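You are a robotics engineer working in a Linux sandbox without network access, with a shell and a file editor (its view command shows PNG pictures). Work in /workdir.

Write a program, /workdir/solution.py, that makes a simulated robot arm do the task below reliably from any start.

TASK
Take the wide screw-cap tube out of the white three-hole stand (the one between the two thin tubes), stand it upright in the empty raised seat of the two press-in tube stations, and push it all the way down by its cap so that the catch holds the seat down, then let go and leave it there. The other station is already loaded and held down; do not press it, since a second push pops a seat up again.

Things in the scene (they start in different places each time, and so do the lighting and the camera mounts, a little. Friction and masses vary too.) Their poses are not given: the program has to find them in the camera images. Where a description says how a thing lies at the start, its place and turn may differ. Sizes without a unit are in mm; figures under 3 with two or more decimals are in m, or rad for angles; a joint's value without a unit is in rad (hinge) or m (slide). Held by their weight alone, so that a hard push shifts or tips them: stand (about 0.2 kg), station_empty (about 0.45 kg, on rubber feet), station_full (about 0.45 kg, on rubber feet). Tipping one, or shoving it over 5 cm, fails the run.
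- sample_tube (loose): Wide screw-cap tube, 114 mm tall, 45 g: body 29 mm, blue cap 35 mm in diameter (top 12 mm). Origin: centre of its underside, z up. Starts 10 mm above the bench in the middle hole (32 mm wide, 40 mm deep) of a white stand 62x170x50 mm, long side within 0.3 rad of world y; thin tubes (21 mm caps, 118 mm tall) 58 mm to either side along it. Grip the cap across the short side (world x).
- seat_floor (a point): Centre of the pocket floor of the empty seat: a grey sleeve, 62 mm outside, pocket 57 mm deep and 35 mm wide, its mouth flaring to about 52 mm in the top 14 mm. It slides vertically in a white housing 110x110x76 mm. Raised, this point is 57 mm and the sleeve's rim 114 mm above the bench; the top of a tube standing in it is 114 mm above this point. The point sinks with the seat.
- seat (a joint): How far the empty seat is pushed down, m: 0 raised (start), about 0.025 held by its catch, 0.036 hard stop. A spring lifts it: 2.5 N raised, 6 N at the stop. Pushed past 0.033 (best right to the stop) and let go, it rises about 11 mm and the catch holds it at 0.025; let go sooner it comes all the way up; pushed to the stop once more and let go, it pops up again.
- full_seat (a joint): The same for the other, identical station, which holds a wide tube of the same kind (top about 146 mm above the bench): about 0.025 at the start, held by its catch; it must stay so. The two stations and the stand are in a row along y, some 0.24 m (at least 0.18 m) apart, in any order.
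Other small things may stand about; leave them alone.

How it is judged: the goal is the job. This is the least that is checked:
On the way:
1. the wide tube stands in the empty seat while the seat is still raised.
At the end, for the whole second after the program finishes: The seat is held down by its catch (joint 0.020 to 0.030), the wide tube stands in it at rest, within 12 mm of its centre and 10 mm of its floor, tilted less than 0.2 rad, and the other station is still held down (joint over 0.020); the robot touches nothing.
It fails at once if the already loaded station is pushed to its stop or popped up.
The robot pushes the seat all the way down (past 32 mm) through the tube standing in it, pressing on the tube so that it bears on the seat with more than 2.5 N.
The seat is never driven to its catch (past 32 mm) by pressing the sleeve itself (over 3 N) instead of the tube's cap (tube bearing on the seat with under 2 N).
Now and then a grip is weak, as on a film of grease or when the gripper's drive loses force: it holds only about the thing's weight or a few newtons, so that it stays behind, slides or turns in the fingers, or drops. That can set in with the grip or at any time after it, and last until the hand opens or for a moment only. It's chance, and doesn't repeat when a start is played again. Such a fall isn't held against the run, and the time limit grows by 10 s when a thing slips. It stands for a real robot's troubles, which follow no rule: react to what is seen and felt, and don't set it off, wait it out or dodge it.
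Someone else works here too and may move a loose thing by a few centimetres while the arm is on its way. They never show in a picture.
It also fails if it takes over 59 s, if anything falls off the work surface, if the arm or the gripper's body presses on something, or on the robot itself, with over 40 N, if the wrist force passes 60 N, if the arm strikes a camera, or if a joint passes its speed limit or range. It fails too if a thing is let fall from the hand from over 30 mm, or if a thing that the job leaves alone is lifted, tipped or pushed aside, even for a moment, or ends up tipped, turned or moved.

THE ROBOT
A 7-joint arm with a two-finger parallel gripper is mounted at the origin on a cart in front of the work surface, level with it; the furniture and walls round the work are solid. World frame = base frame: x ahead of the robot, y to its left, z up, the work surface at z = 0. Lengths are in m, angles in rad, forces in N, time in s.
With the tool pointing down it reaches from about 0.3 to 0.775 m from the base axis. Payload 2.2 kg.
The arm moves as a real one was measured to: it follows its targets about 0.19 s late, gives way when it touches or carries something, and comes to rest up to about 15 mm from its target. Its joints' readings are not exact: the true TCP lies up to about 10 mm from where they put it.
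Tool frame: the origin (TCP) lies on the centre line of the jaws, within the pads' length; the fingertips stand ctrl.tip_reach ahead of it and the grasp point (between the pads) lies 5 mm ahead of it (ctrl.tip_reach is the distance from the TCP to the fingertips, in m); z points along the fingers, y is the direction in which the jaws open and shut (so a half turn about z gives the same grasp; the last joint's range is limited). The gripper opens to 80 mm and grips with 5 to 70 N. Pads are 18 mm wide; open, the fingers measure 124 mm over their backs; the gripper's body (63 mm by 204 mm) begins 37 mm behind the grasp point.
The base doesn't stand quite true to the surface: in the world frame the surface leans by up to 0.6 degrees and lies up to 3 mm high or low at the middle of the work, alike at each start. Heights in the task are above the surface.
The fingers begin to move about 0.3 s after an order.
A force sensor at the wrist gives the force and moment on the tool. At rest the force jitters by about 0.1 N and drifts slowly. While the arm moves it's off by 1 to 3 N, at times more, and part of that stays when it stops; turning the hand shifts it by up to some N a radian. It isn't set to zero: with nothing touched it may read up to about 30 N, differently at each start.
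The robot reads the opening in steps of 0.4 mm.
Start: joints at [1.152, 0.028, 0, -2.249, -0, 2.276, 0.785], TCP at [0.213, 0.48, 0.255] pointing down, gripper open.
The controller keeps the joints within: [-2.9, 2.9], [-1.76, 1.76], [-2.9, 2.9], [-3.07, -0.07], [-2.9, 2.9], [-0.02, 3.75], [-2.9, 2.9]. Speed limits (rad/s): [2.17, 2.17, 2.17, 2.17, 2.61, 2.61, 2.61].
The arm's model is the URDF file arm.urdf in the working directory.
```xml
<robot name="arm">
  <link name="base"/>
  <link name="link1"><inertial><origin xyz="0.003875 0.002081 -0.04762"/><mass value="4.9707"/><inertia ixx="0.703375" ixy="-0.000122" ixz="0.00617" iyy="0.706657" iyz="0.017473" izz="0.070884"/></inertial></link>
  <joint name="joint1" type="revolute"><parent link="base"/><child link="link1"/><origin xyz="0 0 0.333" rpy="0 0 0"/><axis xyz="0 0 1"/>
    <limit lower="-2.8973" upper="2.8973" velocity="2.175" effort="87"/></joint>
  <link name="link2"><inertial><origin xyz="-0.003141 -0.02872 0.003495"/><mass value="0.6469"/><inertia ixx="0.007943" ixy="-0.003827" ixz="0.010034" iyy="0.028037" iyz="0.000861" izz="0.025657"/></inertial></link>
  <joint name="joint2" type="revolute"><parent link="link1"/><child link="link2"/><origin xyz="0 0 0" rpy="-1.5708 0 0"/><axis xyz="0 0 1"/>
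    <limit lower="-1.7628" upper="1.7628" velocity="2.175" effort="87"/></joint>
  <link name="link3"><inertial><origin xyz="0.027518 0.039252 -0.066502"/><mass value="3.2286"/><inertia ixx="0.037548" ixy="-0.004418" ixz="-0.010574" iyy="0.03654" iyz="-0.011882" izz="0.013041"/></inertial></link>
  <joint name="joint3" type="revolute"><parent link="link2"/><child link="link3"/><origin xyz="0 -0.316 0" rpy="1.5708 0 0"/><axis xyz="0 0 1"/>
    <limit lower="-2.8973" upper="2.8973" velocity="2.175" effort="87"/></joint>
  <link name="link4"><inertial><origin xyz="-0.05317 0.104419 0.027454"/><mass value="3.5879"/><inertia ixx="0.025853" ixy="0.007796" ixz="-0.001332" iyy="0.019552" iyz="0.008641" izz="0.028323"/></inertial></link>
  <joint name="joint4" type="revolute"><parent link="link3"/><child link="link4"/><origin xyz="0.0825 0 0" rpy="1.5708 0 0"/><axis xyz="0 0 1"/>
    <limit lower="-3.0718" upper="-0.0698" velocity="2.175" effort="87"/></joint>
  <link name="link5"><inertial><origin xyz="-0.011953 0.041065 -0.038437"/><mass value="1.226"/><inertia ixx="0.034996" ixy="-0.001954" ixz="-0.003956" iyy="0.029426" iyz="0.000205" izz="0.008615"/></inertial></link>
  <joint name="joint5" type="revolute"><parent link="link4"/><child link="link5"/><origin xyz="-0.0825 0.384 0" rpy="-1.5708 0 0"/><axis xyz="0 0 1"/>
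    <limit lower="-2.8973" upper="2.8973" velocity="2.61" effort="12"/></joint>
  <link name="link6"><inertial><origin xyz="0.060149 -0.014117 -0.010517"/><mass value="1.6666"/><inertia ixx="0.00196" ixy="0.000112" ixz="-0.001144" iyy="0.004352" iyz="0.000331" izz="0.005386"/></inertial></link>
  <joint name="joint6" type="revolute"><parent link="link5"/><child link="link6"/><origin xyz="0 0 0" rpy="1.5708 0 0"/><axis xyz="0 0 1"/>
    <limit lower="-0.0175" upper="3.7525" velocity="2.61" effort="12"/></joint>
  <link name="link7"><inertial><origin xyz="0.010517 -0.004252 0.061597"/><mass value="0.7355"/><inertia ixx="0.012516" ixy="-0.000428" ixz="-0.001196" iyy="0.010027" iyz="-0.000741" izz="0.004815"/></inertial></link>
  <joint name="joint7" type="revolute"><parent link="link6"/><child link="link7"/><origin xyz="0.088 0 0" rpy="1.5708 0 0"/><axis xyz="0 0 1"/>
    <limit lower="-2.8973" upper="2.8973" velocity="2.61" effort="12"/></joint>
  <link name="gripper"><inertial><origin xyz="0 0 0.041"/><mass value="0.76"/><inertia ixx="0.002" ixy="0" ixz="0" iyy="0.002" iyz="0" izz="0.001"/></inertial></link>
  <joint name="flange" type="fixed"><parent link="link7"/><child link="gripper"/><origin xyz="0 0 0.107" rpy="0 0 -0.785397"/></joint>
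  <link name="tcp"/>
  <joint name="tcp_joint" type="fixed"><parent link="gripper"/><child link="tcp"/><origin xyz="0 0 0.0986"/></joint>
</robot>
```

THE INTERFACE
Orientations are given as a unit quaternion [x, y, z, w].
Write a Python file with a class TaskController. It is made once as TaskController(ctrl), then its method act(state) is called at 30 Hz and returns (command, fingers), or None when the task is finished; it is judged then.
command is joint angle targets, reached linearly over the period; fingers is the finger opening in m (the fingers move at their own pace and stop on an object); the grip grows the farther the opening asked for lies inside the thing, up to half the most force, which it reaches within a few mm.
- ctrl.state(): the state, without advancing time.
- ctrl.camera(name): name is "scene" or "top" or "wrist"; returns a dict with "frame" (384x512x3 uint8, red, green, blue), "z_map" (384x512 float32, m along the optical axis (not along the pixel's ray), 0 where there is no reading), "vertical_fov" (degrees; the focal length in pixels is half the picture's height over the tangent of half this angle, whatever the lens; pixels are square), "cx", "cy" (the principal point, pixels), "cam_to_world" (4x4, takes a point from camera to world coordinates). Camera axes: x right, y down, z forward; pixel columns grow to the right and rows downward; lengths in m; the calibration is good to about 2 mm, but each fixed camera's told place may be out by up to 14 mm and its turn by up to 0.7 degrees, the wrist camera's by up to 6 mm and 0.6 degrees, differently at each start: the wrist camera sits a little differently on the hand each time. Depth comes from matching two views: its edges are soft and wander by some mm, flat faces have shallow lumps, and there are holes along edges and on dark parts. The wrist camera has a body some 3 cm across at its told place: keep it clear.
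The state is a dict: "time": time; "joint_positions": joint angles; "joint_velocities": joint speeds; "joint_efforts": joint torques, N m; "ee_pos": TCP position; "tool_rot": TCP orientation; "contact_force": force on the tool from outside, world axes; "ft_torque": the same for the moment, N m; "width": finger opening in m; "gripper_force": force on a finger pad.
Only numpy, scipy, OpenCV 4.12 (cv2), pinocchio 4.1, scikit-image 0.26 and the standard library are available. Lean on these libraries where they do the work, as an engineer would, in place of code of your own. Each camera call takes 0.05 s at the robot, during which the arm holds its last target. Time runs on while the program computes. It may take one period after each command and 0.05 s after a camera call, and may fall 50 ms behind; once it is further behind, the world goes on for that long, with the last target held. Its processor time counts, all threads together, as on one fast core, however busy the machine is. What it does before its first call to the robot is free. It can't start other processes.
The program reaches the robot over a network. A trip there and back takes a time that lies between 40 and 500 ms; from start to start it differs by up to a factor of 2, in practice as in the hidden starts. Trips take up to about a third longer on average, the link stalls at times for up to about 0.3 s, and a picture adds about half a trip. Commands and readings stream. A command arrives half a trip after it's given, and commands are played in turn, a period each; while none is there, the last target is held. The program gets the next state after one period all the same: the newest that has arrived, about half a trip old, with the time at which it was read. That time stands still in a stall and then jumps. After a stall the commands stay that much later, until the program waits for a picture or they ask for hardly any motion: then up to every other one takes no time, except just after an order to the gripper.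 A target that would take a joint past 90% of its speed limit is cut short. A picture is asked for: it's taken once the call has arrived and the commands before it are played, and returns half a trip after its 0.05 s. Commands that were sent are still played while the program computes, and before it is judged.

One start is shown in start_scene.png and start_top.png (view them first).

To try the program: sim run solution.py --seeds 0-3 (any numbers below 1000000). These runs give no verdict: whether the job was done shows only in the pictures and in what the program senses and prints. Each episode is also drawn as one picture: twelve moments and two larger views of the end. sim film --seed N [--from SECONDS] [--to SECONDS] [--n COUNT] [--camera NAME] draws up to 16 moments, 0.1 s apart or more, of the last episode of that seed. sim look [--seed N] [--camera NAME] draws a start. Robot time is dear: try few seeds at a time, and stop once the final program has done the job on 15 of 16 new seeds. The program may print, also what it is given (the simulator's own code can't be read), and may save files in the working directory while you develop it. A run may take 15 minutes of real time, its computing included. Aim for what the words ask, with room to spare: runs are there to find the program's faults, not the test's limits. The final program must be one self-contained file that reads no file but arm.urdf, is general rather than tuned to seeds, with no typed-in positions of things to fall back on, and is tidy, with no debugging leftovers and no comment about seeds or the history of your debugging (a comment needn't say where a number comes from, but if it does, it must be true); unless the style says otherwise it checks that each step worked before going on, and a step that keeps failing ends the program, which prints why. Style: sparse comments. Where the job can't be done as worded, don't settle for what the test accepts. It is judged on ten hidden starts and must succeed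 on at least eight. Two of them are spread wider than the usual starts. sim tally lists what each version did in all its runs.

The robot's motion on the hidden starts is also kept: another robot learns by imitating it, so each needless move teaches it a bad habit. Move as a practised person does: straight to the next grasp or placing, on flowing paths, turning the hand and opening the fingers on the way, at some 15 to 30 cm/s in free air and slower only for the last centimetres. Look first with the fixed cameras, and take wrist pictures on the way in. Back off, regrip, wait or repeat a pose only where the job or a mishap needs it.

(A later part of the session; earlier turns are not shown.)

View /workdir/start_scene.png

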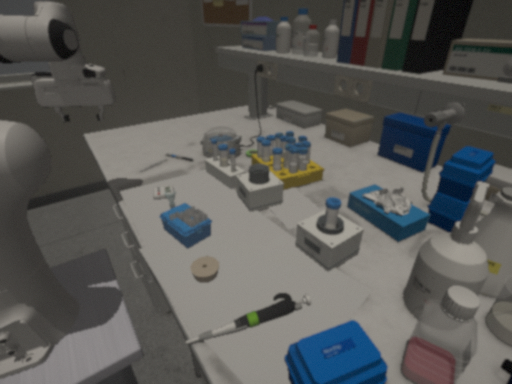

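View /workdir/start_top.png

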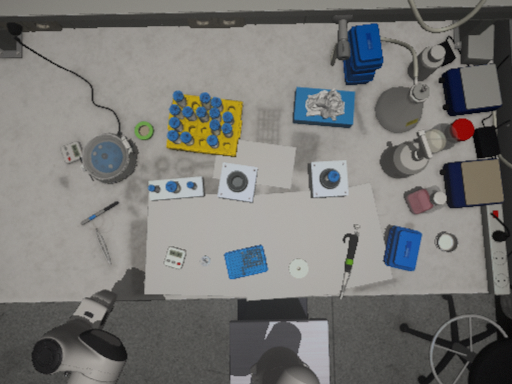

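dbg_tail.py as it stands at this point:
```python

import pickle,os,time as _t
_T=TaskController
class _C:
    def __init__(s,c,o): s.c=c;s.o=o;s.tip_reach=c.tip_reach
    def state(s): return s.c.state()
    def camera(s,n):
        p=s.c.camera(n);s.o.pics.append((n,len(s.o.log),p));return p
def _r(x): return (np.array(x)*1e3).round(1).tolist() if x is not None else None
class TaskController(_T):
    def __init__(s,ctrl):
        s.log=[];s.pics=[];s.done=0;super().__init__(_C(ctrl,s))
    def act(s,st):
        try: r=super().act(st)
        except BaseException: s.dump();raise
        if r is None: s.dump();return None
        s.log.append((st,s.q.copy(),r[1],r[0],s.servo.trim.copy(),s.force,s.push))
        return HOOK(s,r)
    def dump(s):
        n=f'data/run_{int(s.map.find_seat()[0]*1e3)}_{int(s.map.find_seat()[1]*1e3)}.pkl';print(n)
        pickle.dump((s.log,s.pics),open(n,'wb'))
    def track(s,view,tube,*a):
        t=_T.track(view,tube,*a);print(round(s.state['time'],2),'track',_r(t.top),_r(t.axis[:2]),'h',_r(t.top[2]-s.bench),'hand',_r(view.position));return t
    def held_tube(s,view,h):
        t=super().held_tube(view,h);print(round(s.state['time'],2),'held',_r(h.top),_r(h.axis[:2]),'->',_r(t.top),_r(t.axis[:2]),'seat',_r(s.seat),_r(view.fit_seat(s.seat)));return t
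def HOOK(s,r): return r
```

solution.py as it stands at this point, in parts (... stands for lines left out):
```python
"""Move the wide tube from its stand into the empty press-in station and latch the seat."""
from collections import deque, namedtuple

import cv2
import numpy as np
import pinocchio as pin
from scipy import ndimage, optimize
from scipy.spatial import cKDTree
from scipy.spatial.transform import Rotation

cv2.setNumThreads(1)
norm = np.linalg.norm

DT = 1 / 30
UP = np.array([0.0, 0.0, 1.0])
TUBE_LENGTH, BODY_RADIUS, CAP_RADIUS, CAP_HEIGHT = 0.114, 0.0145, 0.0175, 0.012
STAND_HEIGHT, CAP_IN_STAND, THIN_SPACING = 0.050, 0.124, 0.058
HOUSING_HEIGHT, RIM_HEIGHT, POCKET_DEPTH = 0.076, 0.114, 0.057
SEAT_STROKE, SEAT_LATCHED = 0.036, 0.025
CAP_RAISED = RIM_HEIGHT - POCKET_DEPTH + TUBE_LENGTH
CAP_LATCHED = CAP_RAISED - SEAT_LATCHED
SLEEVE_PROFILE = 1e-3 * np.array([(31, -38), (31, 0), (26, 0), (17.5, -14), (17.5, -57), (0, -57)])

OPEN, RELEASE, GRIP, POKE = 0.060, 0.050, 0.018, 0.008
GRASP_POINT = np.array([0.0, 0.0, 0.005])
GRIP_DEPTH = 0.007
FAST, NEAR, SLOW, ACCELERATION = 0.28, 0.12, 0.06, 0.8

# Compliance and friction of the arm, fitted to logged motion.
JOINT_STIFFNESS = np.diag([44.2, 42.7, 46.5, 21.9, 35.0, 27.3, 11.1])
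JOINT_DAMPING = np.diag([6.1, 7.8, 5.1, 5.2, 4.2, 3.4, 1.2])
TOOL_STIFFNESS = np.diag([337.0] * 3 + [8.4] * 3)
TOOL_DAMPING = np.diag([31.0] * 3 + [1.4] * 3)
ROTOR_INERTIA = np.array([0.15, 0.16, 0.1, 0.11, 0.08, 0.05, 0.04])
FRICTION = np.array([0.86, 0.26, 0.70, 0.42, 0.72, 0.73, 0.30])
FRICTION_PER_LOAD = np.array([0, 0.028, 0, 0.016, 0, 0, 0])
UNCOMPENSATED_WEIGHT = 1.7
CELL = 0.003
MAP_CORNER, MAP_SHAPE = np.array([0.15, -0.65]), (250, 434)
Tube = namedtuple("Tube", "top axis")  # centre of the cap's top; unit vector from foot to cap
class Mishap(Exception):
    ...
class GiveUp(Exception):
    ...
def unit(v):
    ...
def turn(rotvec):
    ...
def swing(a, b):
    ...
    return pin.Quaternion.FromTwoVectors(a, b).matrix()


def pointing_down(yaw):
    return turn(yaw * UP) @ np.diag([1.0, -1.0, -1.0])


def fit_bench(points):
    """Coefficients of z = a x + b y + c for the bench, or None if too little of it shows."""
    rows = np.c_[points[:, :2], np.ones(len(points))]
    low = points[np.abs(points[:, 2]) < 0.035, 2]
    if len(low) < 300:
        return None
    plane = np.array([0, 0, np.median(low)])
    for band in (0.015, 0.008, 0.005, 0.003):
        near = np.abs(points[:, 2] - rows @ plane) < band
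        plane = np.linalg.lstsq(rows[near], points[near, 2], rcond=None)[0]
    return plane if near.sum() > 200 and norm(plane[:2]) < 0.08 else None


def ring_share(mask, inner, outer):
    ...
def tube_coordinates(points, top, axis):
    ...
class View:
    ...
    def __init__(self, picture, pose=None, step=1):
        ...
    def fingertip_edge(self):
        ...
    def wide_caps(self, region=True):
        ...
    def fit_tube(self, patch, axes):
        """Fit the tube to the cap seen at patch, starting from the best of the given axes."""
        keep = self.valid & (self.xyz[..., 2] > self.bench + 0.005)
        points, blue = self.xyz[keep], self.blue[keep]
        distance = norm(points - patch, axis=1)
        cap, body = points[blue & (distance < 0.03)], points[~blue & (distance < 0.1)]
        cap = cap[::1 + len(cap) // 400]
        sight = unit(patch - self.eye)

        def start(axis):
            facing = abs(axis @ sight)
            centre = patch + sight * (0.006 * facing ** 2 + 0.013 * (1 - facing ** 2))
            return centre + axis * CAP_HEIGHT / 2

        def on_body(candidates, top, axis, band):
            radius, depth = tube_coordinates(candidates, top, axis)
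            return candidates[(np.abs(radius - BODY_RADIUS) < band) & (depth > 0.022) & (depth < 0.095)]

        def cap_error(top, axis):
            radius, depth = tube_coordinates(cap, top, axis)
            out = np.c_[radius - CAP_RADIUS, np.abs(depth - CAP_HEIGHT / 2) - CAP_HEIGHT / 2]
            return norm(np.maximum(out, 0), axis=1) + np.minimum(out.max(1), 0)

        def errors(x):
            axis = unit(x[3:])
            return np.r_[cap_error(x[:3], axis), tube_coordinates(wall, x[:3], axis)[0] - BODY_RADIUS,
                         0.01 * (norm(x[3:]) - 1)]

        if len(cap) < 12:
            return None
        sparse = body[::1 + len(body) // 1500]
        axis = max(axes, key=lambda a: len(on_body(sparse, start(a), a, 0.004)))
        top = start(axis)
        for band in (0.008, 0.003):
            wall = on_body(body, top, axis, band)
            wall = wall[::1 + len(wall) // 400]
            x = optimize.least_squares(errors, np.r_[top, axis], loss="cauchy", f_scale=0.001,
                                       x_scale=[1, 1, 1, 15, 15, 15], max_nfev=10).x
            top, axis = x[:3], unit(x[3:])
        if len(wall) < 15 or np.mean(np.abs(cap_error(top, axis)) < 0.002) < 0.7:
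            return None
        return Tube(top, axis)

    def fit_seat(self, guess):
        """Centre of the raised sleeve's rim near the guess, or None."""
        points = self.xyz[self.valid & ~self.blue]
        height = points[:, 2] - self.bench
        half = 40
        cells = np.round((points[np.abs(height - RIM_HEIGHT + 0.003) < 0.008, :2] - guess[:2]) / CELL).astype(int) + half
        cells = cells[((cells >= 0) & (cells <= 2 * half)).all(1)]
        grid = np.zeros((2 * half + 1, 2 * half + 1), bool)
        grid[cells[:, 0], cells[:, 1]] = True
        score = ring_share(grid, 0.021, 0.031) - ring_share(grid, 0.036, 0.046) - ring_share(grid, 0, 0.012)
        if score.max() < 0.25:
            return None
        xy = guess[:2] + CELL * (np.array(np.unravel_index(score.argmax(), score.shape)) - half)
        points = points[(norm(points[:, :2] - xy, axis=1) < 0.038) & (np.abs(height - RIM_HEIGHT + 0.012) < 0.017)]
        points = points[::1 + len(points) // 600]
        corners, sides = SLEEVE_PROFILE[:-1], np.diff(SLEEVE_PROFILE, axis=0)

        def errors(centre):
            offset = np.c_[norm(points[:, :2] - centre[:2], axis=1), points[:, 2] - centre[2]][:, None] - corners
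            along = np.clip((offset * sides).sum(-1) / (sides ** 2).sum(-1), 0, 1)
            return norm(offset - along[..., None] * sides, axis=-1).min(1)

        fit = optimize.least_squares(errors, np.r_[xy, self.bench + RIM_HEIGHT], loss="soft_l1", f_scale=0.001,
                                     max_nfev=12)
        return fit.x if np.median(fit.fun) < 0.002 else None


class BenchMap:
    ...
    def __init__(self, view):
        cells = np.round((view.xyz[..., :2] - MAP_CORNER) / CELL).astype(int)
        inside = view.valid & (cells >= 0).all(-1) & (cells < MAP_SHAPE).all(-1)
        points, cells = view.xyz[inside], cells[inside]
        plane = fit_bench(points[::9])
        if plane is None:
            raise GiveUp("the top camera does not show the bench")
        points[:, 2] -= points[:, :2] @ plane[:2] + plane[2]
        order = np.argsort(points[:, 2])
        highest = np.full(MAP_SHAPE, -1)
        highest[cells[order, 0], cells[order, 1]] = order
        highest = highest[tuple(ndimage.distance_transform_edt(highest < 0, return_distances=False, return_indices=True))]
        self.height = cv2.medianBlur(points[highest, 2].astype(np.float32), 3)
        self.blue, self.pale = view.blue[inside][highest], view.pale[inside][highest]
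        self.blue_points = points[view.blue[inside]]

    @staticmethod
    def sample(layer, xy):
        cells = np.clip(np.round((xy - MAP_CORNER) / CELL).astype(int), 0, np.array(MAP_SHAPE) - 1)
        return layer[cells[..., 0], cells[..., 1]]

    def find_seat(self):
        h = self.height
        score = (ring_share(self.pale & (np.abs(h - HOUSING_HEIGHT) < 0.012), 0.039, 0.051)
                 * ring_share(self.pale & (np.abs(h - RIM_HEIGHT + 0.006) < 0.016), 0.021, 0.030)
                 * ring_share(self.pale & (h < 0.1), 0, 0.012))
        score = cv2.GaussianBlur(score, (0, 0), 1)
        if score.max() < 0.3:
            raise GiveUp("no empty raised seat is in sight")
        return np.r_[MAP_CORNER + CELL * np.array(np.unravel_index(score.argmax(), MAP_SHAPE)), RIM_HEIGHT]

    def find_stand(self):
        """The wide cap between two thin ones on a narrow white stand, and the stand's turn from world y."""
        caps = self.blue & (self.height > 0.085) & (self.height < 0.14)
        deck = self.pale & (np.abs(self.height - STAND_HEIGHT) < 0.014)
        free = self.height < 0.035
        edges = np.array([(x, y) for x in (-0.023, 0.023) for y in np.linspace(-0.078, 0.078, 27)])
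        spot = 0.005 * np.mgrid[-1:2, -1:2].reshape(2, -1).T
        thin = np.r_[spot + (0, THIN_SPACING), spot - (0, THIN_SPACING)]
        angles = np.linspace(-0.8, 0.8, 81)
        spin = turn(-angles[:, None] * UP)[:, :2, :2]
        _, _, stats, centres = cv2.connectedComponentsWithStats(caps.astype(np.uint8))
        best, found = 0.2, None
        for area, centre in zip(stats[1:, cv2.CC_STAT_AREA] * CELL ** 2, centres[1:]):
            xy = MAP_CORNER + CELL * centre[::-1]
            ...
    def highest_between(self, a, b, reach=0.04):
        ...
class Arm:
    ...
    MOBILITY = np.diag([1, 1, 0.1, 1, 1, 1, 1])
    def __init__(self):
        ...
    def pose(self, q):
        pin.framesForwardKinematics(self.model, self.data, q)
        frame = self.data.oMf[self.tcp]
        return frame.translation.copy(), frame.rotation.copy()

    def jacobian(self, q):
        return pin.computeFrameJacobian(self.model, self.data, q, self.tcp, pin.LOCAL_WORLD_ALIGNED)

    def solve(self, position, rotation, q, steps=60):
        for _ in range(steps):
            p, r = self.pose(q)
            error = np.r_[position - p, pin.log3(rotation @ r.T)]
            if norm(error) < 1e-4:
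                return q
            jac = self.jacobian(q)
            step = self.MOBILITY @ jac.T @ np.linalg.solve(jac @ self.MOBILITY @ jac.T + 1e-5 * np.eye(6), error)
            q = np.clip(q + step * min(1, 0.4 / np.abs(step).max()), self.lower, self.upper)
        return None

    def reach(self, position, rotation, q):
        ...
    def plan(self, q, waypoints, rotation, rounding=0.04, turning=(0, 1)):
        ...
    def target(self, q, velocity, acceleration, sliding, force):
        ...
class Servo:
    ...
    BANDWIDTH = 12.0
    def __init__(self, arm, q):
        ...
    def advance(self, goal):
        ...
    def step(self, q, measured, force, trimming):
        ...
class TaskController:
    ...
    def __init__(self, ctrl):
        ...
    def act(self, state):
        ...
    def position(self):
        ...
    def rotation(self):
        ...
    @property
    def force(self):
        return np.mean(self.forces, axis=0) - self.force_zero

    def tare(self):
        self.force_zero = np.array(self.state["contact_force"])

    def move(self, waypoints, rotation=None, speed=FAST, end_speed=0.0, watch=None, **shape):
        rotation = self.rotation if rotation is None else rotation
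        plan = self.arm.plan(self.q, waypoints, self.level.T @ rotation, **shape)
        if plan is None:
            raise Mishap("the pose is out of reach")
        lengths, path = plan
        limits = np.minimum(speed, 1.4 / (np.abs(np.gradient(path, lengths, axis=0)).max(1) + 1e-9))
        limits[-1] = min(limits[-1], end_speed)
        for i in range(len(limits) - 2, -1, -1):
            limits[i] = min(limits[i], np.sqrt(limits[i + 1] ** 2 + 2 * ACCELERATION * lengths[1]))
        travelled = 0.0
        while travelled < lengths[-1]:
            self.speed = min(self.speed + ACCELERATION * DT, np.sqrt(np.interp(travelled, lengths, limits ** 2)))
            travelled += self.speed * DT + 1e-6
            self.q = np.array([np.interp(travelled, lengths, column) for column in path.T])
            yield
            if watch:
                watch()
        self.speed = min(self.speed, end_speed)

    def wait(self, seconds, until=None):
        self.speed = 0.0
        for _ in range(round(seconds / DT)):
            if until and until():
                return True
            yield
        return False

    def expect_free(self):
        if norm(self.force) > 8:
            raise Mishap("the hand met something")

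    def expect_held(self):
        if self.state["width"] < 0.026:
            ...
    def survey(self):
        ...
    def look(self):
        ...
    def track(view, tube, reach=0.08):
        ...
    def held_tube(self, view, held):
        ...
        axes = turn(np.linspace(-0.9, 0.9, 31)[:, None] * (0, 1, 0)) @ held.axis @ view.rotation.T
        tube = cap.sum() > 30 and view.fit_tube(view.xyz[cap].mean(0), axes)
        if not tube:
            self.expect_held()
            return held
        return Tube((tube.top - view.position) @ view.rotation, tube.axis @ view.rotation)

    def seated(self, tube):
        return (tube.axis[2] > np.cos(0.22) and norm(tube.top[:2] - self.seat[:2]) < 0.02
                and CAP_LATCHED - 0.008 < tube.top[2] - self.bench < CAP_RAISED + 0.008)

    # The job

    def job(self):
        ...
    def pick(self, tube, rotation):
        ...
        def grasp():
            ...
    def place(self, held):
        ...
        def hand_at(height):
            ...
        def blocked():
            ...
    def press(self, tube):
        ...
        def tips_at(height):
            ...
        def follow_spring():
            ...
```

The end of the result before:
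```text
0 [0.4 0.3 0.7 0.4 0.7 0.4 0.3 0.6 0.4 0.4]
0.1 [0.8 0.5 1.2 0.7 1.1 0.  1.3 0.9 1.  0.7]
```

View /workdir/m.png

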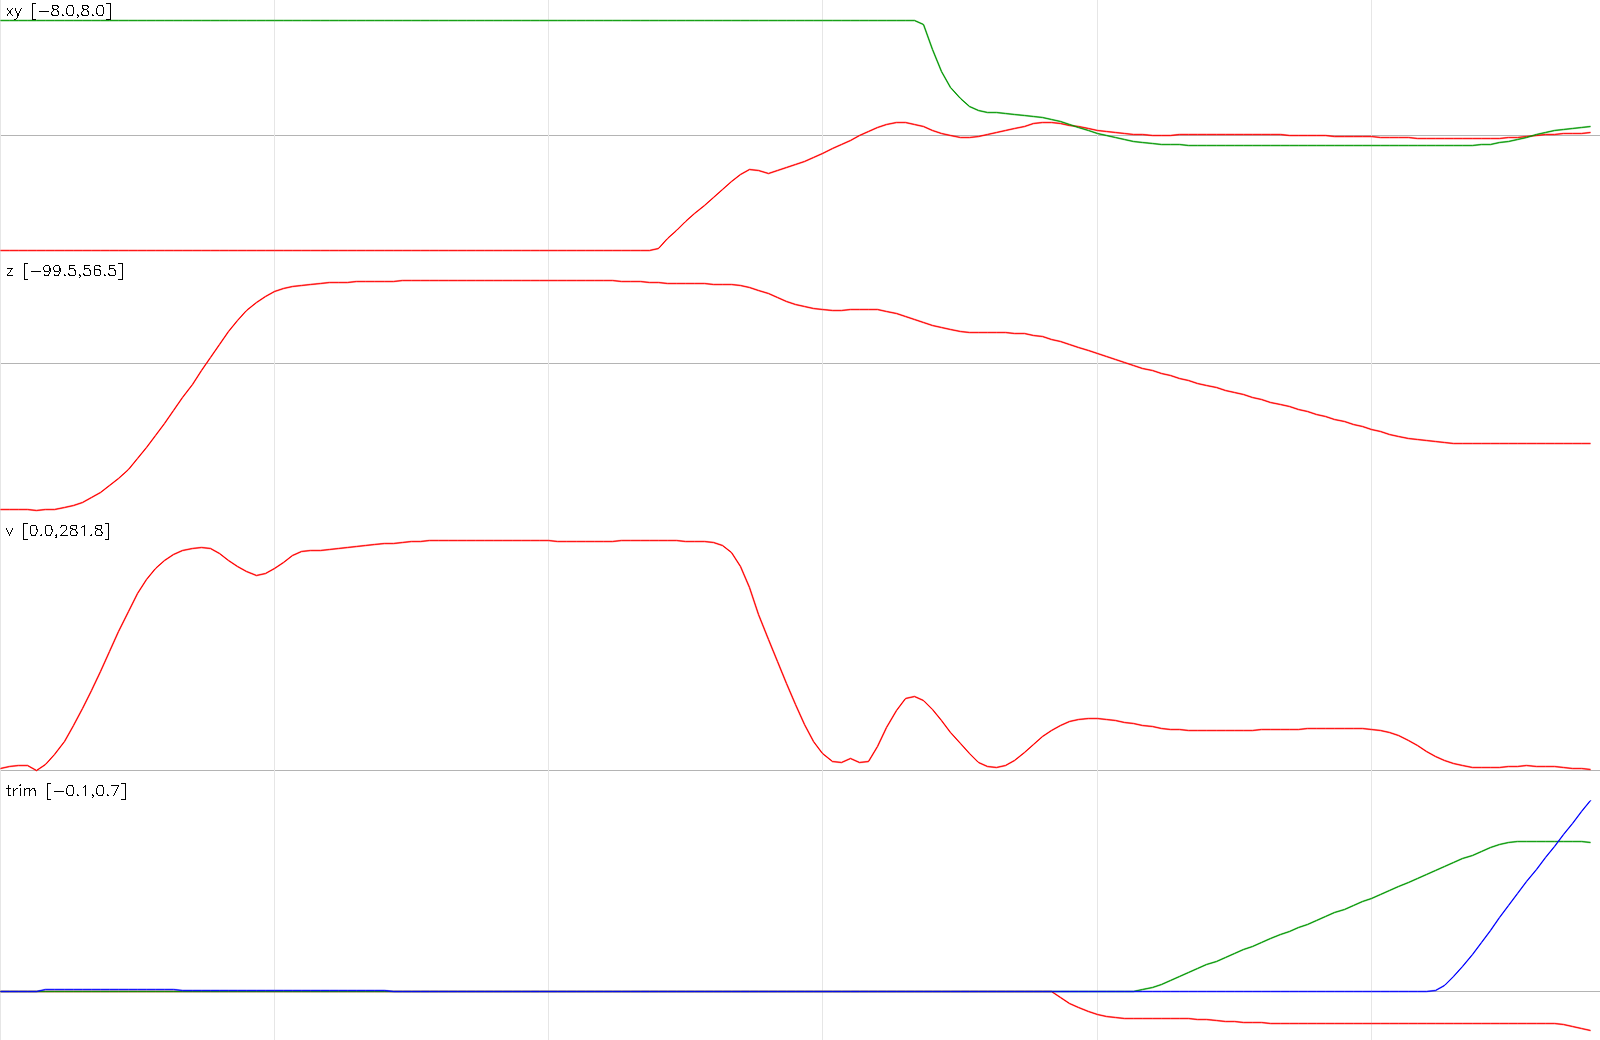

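```bash
cd /workdir; python3 - <<'E'
s=open('solution.py').read()
def rep(a,b):
    global s
    assert s.count(a)==1,a
    s=s.replace(a,b)
rep('''            out = np.c_[radius - CAP_RADIUS, np.abs(depth - CAP_HEIGHT / 2) - CAP_HEIGHT / 2]
            return norm(np.maximum(out, 0), axis=1) + np.minimum(out.max(1), 0)
''','''            out = np.c_[radius - CAP_RADIUS, -depth]
            return np.hypot(norm(np.maximum(out, 0), axis=1) + np.minimum(out.max(1), 0),
                            np.maximum(depth - CAP_HEIGHT, 0))
''')
rep('np.mean(np.abs(cap_error(top, axis)) < 0.002) < 0.7','np.mean(cap_error(top, axis) < 0.002) < 0.7')
rep('''        for band in (0.008, 0.003):''','''        for band, loss in ((0.007, "soft_l1"), (0.003, "cauchy")):''')
rep('np.r_[top, axis], loss="cauchy"','np.r_[top, axis], loss=loss')
rep('''    def fit_seat(self, guess):
        """Centre of the raised sleeve's rim near the guess, or None."""''','''    def fit_seat(self, guess, rim):
        """Centre of the sleeve's rim near the guess and at about the given height, or None."""''')
rep('np.abs(height - RIM_HEIGHT + 0.003) < 0.008','np.abs(height - rim + 0.002) < 0.007')
rep('np.abs(height - RIM_HEIGHT + 0.012) < 0.017)]','np.abs(height - rim + 0.012) < 0.017)\n                        & (height > HOUSING_HEIGHT + 0.004)]')
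rep('self.bench + RIM_HEIGHT], loss','self.bench + rim], loss')
rep('''        self.blue_points = points[view.blue[inside]]

    @staticmethod
    def sample(layer, xy):
        cells = np.clip(np.round((xy - MAP_CORNER) / CELL).astype(int), 0, np.array(MAP_SHAPE) - 1)
        return layer[cells[..., 0], cells[..., 1]]
''','''        self.blue_points = points[view.blue[inside]]
        self.plane = plane
        self.shift = np.zeros(3)  # from this camera's coordinates to the arm's

    def cells(self, xy):
        cells = np.clip(np.round((xy - self.shift[:2] - MAP_CORNER) / CELL).astype(int), 0, np.array(MAP_SHAPE) - 1)
        return cells[..., 0], cells[..., 1]

    def sample(self, layer, xy):
        return layer[self.cells(xy)]

    def forget(self, cap):
        self.blue_points = self.blue_points[norm(self.blue_points - cap, axis=1) > 0.032]

    def novelty(self, point):
        """Distance from the nearest blue thing that was there at the start."""
        return norm(self.blue_points + self.shift - point, axis=1).min(initial=1.0)

    def update(self, view, tube):
        """Take over the heights that a wrist view shows, leaving out the tube and the fingers."""
        points = view.xyz[view.depth > 0.125]
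        radius, depth = tube_coordinates(points, *tube)
        own = (radius < CAP_RADIUS + 0.005) & (depth > -0.005) & (depth < TUBE_LENGTH + 0.005)
        cells = self.cells(points[:, :2])
        self.height[cells] = 0
        np.maximum.at(self.height, cells, np.where(own, 0, points[:, 2] - view.bench).astype(np.float32))
        self.height = cv2.medianBlur(self.height, 3)

    def clearance(self, points):
        return (points[..., 2] - self.shift[2] - self.sample(self.height, points[..., :2])).min()
''')
rep('''    def solve(self, position''','''    def hull(self, q):
        """Points on the hand, and under the wrist and forearm."""
        position, rotation = self.pose(q)
        wrist, last, elbow = (self.data.oMi[i].translation for i in (5, 7, 4))
        joints = np.array([last, wrist, (2 * wrist + elbow) / 3])
        return np.r_[position + HAND @ rotation.T, (joints[:, None] + JOINT_BOX).reshape(-1, 3)]

    def comfortable(self, q):
        return 0.9 < q[5] < 3.5 and q[3] > -2.85 and np.linalg.svd(self.jacobian(q), compute_uv=False)[-1] > 0.06

    def solve(self, position''')
rep('''def fit_bench(points):''','''def box(low, high, spacing=0.012):
    """A grid of points that fills a box given in mm."""
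    axes = [np.linspace(a, b, 2 + int((b - a) / spacing / 1e3)) for a, b in zip(low, high)]
    return 1e-3 * np.stack(np.meshgrid(*axes), -1).reshape(-1, 3)


def directions(count):
    """Unit vectors spread evenly over the sphere."""
    z = np.linspace(1, -1, count)
    angle = np.pi * (3 - np.sqrt(5)) * np.arange(count)
    return np.c_[np.sqrt(1 - z ** 2) * np.cos(angle), np.sqrt(1 - z ** 2) * np.sin(angle), z]


# Fingertips, finger roots, body, camera and flange, in tool axes.
HAND = np.vstack([box((-9, 22, -4), (9, 44, 13), 0.006), box((-9, -44, -4), (9, -22, 13), 0.006),
                  box((-10, 26, -32), (10, 54, -12)), box((-10, -54, -32), (10, -26, -12)),
                  box((-32, -104, -100), (32, 104, -32), 0.02), box((60, -16, -96), (98, 26, -60), 0.02),
                  box((-45, -45, -200), (45, 45, -110), 0.04)])
JOINT_BOX = box((-60, -60, -80), (60, 60, -70), 0.03)


def fit_bench(points):''')
rep('from scipy.spatial import cKDTree\n','')
a=s.index('    def seated(self')
s=s[:a]+'''    def spot(self, view):
        """The lost tube, however it lies, or None."""
        axes = [axis for axis in directions(400) if axis[2] > -0.6]
        for patch in sorted(view.wide_caps(), key=self.map.novelty, reverse=True):
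            novelty = self.map.novelty(patch)
            tube = novelty > 0.014 and view.fit_tube(patch, axes)
            if tube:
                other = tube.axis[2] > 0.95 and (novelty < 0.03 or abs(tube.top[2] - self.bench - CAP_LATCHED) < 0.006)
                if self.seated(tube) or not other:
                    return tube
        return None

    def spot_from_above(self):
        """Where the top camera shows a cap that was not there at the start, or None."""
        view = View(self.ctrl.camera("top"))
        view.xyz[..., 2] -= view.xyz[..., :2] @ self.map.plane[:2] + self.map.plane[2]
        points = view.xyz[view.blue & view.valid & (np.abs(view.xyz[..., 2] - 0.06) < 0.07)]
        points = points[cKDTree(self.map.blue_points).query(points)[0] > 0.012]
        support = cKDTree(points).query_ball_point(points, 0.02, return_length=True)
        return points[support.argmax()] + self.map.shift if len(points) and support.max() >= 12 else None

    def seated(self, tube):
        return (tube.axis[2] > np.cos(0.22) and norm(tube.top[:2] - self.seat[:2]) < 0.025
                and CAP_LATCHED - 0.008 < tube.top[2] - self.bench < CAP_RAISED + 0.008)

    # Choice of hand poses

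    def placing(self, held, q):
        """The hand's rotation that stands the held tube upright in the seat with the least travel from q, or None."""
        rotation = self.level @ self.arm.pose(q)[1]
        upright = swing(rotation @ held.axis, UP) @ rotation
        if -upright[2, 2] > 0.95 and -rotation[2, 2] > 0.95:
            return upright
        options = []
        for yaw in np.linspace(-np.pi, np.pi, 16, endpoint=False):
            rotation = turn(yaw * UP) @ upright
            position = self.seat + (TUBE_LENGTH - POCKET_DEPTH) * UP - rotation @ held.top
            goal = self.arm.reach(position, rotation, q)
            if goal is not None and self.arm.comfortable(goal) and self.map.clearance(self.arm.hull(goal)) > 0.015:
                options.append((norm(goal - q), yaw, rotation))
        for _, _, rotation in sorted(options):
            if self.arm.plan(q, self.carry_path(held, rotation, q), rotation, turning=CARRY_TURN):
                return rotation
        return None

    def grasping(self, tube):
        """The hand's rotation for the cap. A fallen tube is taken at a slant, so that it can be stood up again."""
        if tube.axis[2] > 0.95:
            return swing(UP, tube.axis) @ self.upright_grasp
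        options = []
        for side, roll, slant in product((1, -1), (0, 0.3, -0.3, 0.6, -0.6), np.radians((0, 15, 30, 45, 55, 65, 75))):
            across = turn(roll * tube.axis) @ unit(np.cross(UP, tube.axis))
            ahead = turn(-slant * across) @ -tube.axis
            rotation = np.c_[np.cross(side * across, ahead), side * across, ahead]
            position = tube.top - GRIP_DEPTH * tube.axis - rotation @ GRASP_POINT
            room = min(self.map.clearance(position - back * ahead + HAND @ rotation.T) for back in (0, 0.03, 0.06))
            if room > -0.001:
                cost = slant ** 2 + np.arccos(-ahead[2]) ** 2 + abs(roll) - 50 * min(room, 0.004)
                options.append((cost, len(options), position, rotation))
        for _, _, position, rotation in sorted(options):
            plan = self.arm.plan(self.q, self.approach_path(position, rotation) + [position], rotation,
                                 turning=(0, 0.6))
            if plan and self.arm.comfortable(plan[1][-1]) and self.map.clearance(self.arm.hull(plan[1][-1])) > -0.002:
                held = Tube((tube.top - position) @ rotation, tube.axis @ rotation)
                if self.placing(held, plan[1][-1]) is not None:
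                    return rotation
        raise GiveUp("the fallen tube lies where the hand cannot take it")

    def approach_path(self, grasp, rotation):
        hover = grasp - 0.085 * rotation[:, 2]
        if norm(self.position - hover) < 0.05:
            return [hover]
        height = max(hover[2] + 0.04, self.map.highest_between(hover, hover, 0.06) + 0.07)
        if rotation[2, 2] > -0.95:
            height = max(height, self.position[2])
        return [np.r_[hover[:2], height], hover]

    def over_seat(self, held, rotation, height):
        """The TCP position that puts the tube's foot at this height over the centre of the rim."""
        return self.seat + height * UP - rotation @ (held.top - TUBE_LENGTH * held.axis)

    def viewpoint(self, held, rotation):
        """Just over the seat; a slanted hand stays far enough short of it for the camera to see the sleeve."""
        position = self.over_seat(held, rotation, 0.032)
        eye = position + rotation @ self.mount[:3, 3]
        edge = rotation @ self.mount[:3, :3] @ (0, -0.48, 1)
        heading = unit(np.cross(rotation[:, 1], UP))
        heading *= np.sign(heading @ (self.seat - eye))
        nearest = eye + edge * (self.seat[2] - eye[2]) / edge[2]
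        return position - heading * max(0, (nearest - self.seat) @ heading + 0.04)

    def carry_path(self, held, rotation, q):
        start, end = self.arm.pose(q)[0], self.viewpoint(held, rotation)
        foot = max(self.map.highest_between(start, end) + self.bench + 0.028 - self.seat[2], 0.05)
        height = self.over_seat(held, rotation, foot)[2]
        return [np.r_[start[:2], height], np.r_[end[:2], height], end]

    # The job

    def job(self):
        self.survey()
        top, angle = self.map.find_stand()
        self.map.forget(top)
        self.seat = self.map.find_seat()
        self.upright_grasp = pointing_down(np.pi / 2 + angle)
        tube = Tube(top, UP)
        for attempt in range(5):
            try:
                if attempt:
                    tube = yield from self.recover()
                if not self.seated(tube):
                    held = yield from self.pick(tube, register=not attempt)
                    tube = yield from self.place(held)
                yield from self.press(tube)
                print("The tube stands in the seat and the catch holds.")
                return
            except Mishap as reason:
                print(f"Mishap at {self.state['time']:.1f} s: {reason}.")
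        raise GiveUp("too many mishaps")

    def pick(self, tube, register):
        """Grip the cap; returns the tube in tool axes."""

        def grasp(back=0.0):
            return tube.top - GRIP_DEPTH * tube.axis - rotation @ (GRASP_POINT + back * UP)

        rotation = self.grasping(tube)
        self.opening = OPEN
        yield from self.move(self.approach_path(grasp(), rotation), rotation, end_speed=NEAR, rounding=0.12,
                             turning=(0, 0.9), watch=self.expect_clear)
        expected, tube = tube, self.track(self.look(), tube)
        if register and norm(tube.top - expected.top) < 0.03:
            self.map.shift = tube.top - expected.top
            self.seat = self.seat + self.map.shift
        for _ in range(4):
            if tube.axis @ expected.axis < np.cos(0.08):
                rotation, expected = swing(expected.axis, tube.axis) @ rotation, tube
            aim = grasp()
            yield from self.move([grasp(0.045), grasp(0.033)], rotation, NEAR, end_speed=SLOW)
            tube = self.track(self.look(), tube)
            if norm(grasp() - aim) < 0.006:
                break
        else:
            raise Mishap("the tube does not keep still")
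        self.tare()
        yield from self.move([grasp(0.018), grasp()], rotation, SLOW, watch=self.expect_free)
        self.opening = GRIP
        yield from self.wait(1.8, lambda: self.state["width"] < 0.037 and self.state["gripper_force"] > 2)
        self.expect_free()
        if not 0.026 < self.state["width"] < 0.039:
            raise Mishap("the fingers missed the cap")
        return Tube((tube.top - self.state["ee_pos"]) @ rotation, tube.axis @ rotation)

    def place(self, held):
        """Carry the tube to the seat, stand it on the pocket's floor and let go; returns where it stands."""

        def carrying():
            self.expect_held()
            self.expect_clear()

        def jammed():
            self.expect_held()
            floor = self.over_seat(held, rotation, -POCKET_DEPTH)
            return self.force[2] > 2.2 and self.state["ee_pos"][2] > floor[2] + 0.012

        rotation = self.placing(held, self.q)
        if rotation is None:
            raise Mishap("the tube cannot be stood up from this grip")
        yield from self.move(self.carry_path(held, rotation, self.q), rotation, end_speed=SLOW, watch=carrying,
                             turning=CARRY_TURN)
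        nudge = np.zeros(3)
        for _ in range(6):
            view = self.look()
            held = self.held_tube(view, held)
            self.seat = self.find_seat(view)
            tilt = norm(np.cross(rotation @ held.axis, UP))
            rotation = swing(rotation @ held.axis, UP) @ rotation
            way = []
            if norm((self.viewpoint(held, rotation) - self.position)[:2]) < 0.018 and tilt < 0.1:
                mouth, floor = (self.over_seat(held, rotation, h) + nudge for h in (0.014, -POCKET_DEPTH))
                yield from self.move([mouth + 0.008 * UP, mouth], rotation, NEAR, end_speed=SLOW, watch=carrying)
                self.tare()
                if (yield from self.move([floor], rotation, 0.05, watch=jammed)):
                    break
                print("The tube caught in the seat's mouth.")
                nudge = 0.002 * unit(self.force * (1, 1, 0))
                way = [mouth + 0.01 * UP]
            yield from self.move(way + [self.viewpoint(held, rotation)], rotation, NEAR, watch=self.expect_held)
        else:
            raise GiveUp("the tube does not go into the seat")
        self.opening = RELEASE
        if not (yield from self.wait(1.5, lambda: self.state["width"] > 0.037)):
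            raise GiveUp("the fingers do not open")
        return Tube(self.seat + (TUBE_LENGTH - POCKET_DEPTH) * UP, UP)

    def press(self, tube):
        """Push the cap down to the stop with the closed fingertips, and see that the catch holds."""

        def tips_at(height):
            return np.r_[tube.top[:2], raised + height + self.ctrl.tip_reach]

        def follow_spring():
            depth = tips_at(0)[2] - self.position[2]
            self.push = np.interp(depth, [-0.001, 0.002, SEAT_STROKE], [0, 2.5, 6])
            if norm(self.force) > 25:
                raise Mishap("the seat is blocked")

        raised = self.bench + CAP_RAISED
        across = self.rotation[:, 1]
        rotation = pointing_down(np.arctan2(across[0], -across[1]))
        slant = norm(self.rotation[:2, 2])
        yield from self.move([tips_at(0.012 + 0.04 * slant)], rotation, NEAR, turning=(0.3, 1))
        self.opening = POKE
        stood_raised = False
        for _ in range(5):
            tube = self.track(self.look(), tube, 0.03)
            if not self.seated(tube):
                raise Mishap("the tube does not stand in the seat")
            latched = tube.top[2] - self.bench < CAP_LATCHED + SEAT_LATCHED / 2
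            if latched and stood_raised:
                return
            stood_raised = not latched
            raised = tube.top[2] + latched * SEAT_LATCHED
            yield from self.wait(1.5, lambda: self.state["width"] < 0.045)
            self.tare()
            self.trimming = False
            yield from self.move([tips_at(0.003), tips_at(0.007 - SEAT_STROKE)], rotation, SLOW, end_speed=0.03,
                                 watch=follow_spring)
            yield from self.move([tips_at(-SEAT_STROKE - 0.001)], rotation, 0.03, watch=follow_spring)
            for _ in range(60):
                sunk = tips_at(0)[2] - self.state["ee_pos"][2]
                if self.force[2] > (8.5 if sunk > SEAT_STROKE - 0.004 else 16):
                    break
                self.push = min(self.push + 12 * DT, 18)
                yield
            yield from self.move([tips_at(0.035)], rotation, 0.15, watch=follow_spring)
            self.trimming = True
        raise GiveUp("the catch does not hold the seat")

    def recover(self):
        """Draw the hand clear and find the tube again."""
        if self.opening == GRIP and self.state["width"] > 0.026 and self.position[2] > self.bench + 0.15:
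            raise GiveUp("the arm is stuck with the tube in its hand")
        self.opening, self.push, self.trimming = OPEN, 0.0, True
        yield from self.wait(1.0, lambda: self.state["width"] > 0.037)
        if self.position[2] < self.bench + 0.2:
            yield from self.move([np.r_[self.position[:2], self.bench + 0.21]])
        view = self.look()
        tube = self.spot(view)
        if tube and tube.axis[2] > 0.95:
            return tube
        for _ in range(6):
            place = tube.top - 0.03 * tube.axis if tube else self.spot_from_above()
            if place is None:
                aside = self.position[:2] + (0, 0.25 if self.position[1] < 0.15 else -0.25)
                target = np.r_[0.38, aside[1], LOOK_HEIGHT]
            else:
                target = np.r_[place[:2], LOOK_HEIGHT]
            if not tube or norm((target - self.position)[:2]) > 0.1:
                yield from self.move([np.r_[self.position[:2], LOOK_HEIGHT], target], self.upright_grasp)
            else:
                yield from self.wait(0.2)
            view = self.look()
            before, tube = tube, self.spot(view)
            if tube and before and norm(tube.top - before.top) < 0.008:
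                self.map.update(view, tube)
                return tube
        raise GiveUp("the tube is lost or does not come to rest")
'''
rep('''    def spot(self, view):''','''    def find_seat(self, view):
        for rim in (RIM_HEIGHT, RIM_HEIGHT - SEAT_LATCHED):
            seat = view.fit_seat(self.seat, rim)
            if seat is not None:
                return seat
        raise GiveUp("the empty seat is not where it was")

    def spot(self, view):''')
rep('from scipy.spatial.transform','from scipy.spatial import cKDTree\nfrom scipy.spatial.transform')
rep('from collections import deque, namedtuple\n','from collections import deque, namedtuple\nfrom itertools import product\n')
rep('0.28, 0.12, 0.06, 0.8\n','0.28, 0.12, 0.06, 0.8\nCARRY_TURN = (0.2, 0.9)\nLOOK_HEIGHT = 0.27\n')
rep('''watch=None, **shape):
''','''watch=None, **shape):
        """Follow the waypoints; returns False if watch called a halt."""
''')
rep('''            if watch:
                watch()
        self.speed = min(self.speed, end_speed)
''','''            if watch and watch():
                self.speed = 0.0
                return False
        self.speed = min(self.speed, end_speed)
        return True
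''')
rep('''    def expect_free(self):''','''    def expect_clear(self):
        if norm(self.force) > 22:
            raise Mishap("the hand ran into something")

    def expect_free(self):''')
open('solution.py','w').write(s)
E
sed -i 's/view.fit_seat(s.seat)/view.fit_seat(s.seat,.114)/; s/n=f.data.run_.*;print(n)/n=f"data\/run_{int(s.pics[0][2]['"'"'cam_to_world'"'"'][0,3]*1e6)}.pkl";print(n)/' dbg_tail.py
cat >> dbg_tail.py <<'E'
E
mkdir -p old; mv data/run_* old/; cat solution.py dbg_tail.py > dbg.py; sim run dbg.py --seeds 1-4
```

```text
seed 1: ran (14.5 s)
  peaks (forces smoothed over 0.04 s; joint_speed as a share of its limit): {'wrist_N': 11.37, 'joint_speed': 0.45}
  printed:
    2.52 track [536.7, 86.6, 126.9] [14.7, -15.1] h 123.5 hand [510.3, 124.7, 236.4]
    3.18 track [536.1, 87.3, 127.2] [7.2, -8.8] h 123.6 hand [534.0, 93.3, 181.2]
    6.19 held [0.7, 0.5, -2.0] [-10.2, 5.0] -> [1.7, -0.7, -2.0] [-8.9, -15.9] seat [564.9, 303.4, 116.9] [562.7, 300.9, 118.8]
    The tube caught in the seat's mouth.
    8.05 held [1.7, -0.7, -2.0] [-8.9, -15.9] -> [1.6, -0.7, -2.0] [-9.3, -14.9] seat [562.7, 300.9, 118.8] [563.1, 301.5, 118.9]
    10.76 track [561.9, 300.6, 176.5] [6.0, -11.8] h 171.2 hand [563.8, 301.1, 183.5]
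    13.17 track [562.2, 300.3, 151.4] [8.7, -8.5] h 146.2 hand [563.1, 301.8, 205.1]
    The tube stands in the seat and the catch holds.
    data/run_462386.pkl
seed 2: ran (16.66 s)
  peaks (forces smoothed over 0.04 s; joint_speed as a share of its limit): {'wrist_N': 13.19, 'joint_speed': 0.38}
  printed:
    3.73 track [616.8, -150.2, 127.7] [-0.3, -3.6] h 123.6 hand [616.6, -129.1, 233.9]
    4.45 track [617.5, -149.9, 127.7] [4.9, -7.0] h 123.5 hand [621.1, -147.3, 183.8]
    7.52 held [0.6, 0.7, -2.3] [-7.1, 4.7] -> [1.7, -1.0, -2.3] [-1.2, -22.6] seat [490.7, -10.1, 117.7] [490.5, -13.2, 116.6]
    The tube caught in the seat's mouth.
    9.62 held [1.7, -1.0, -2.3] [-1.2, -22.6] -> [1.6, -1.0, -2.4] [-3.3, -24.7] seat [490.5, -13.2, 116.6] [491.3, -12.4, 116.6]
    12.58 track [490.1, -11.8, 173.8] [3.9, -8.0] h 170.7 hand [493.1, -11.0, 183.3]
    15.29 track [490.4, -12.1, 149.0] [11.8, -8.2] h 145.9 hand [492.3, -10.8, 201.5]
    The tube stands in the seat and the catch holds.
    data/run_455479.pkl
seed 3: ran (14.42 s)
  peaks (forces smoothed over 0.04 s; joint_speed as a share of its limit): {'wrist_N': 11.64, 'joint_speed': 0.26}; upsets: ['station_empty was moved 25 mm at 1.6 s']
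  printed:
    3.09 track [591.4, -43.2, 127.8] [-8.1, -15.2] h 123.2 hand [579.2, -32.4, 235.9]
    3.69 track [591.8, -42.8, 127.7] [-5.7, -12.1] h 123.1 hand [592.6, -44.9, 183.8]
    7.31 held [-0.0, 0.3, -2.2] [-13.3, -1.5] -> [1.5, -0.2, -1.8] [-8.0, -3.5] seat [536.6, 337.9, 117.8] [527.3, 358.2, 119.5]
    7.78 held [1.5, -0.2, -1.8] [-8.0, -3.5] -> [1.6, -0.2, -1.8] [-5.9, -4.3] seat [527.3, 358.2, 119.5] [527.5, 359.0, 119.6]
    10.48 track [528.2, 357.7, 176.4] [-8.2, -9.2] h 170.5 hand [528.2, 359.2, 185.0]
    13.08 track [527.8, 357.7, 151.7] [-6.8, -3.6] h 145.8 hand [529.5, 358.4, 205.1]
    The tube stands in the seat and the catch holds.
    data/run_469833.pkl
seed 4: ran (13.92 s)
  peaks (forces smoothed over 0.04 s; joint_speed as a share of its limit): {'wrist_N': 13.8, 'joint_speed': 0.37}
  printed:
    3.35 track [581.1, -130.0, 126.8] [3.3, -11.4] h 123.0 hand [556.7, -102.7, 236.6]
    3.97 track [581.2, -129.6, 126.8] [2.3, -6.0] h 123.0 hand [577.2, -126.6, 182.3]
    7.25 held [0.4, 0.9, -2.1] [-6.1, 1.9] -> [1.3, -0.7, -2.0] [-4.9, -24.9] seat [580.0, 74.6, 116.8] [577.1, 72.8, 118.0]
    9.95 track [577.0, 72.2, 174.8] [3.0, -6.7] h 170.2 hand [579.5, 73.6, 186.6]
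    12.57 track [577.1, 72.0, 150.0] [8.4, -2.0] h 145.4 hand [578.8, 73.2, 203.2]
    The tube stands in the seat and the catch holds.
    data/run_466251.pkl
seed 1 drawn, picture: /workdir/pics/film_14_1.png
seed 2 drawn, picture: /workdir/pics/film_14_2.png
seed 3 drawn, picture: /workdir/pics/film_14_3.png
seed 4 drawn, picture: /workdir/pics/film_14_4.png
4 run
```

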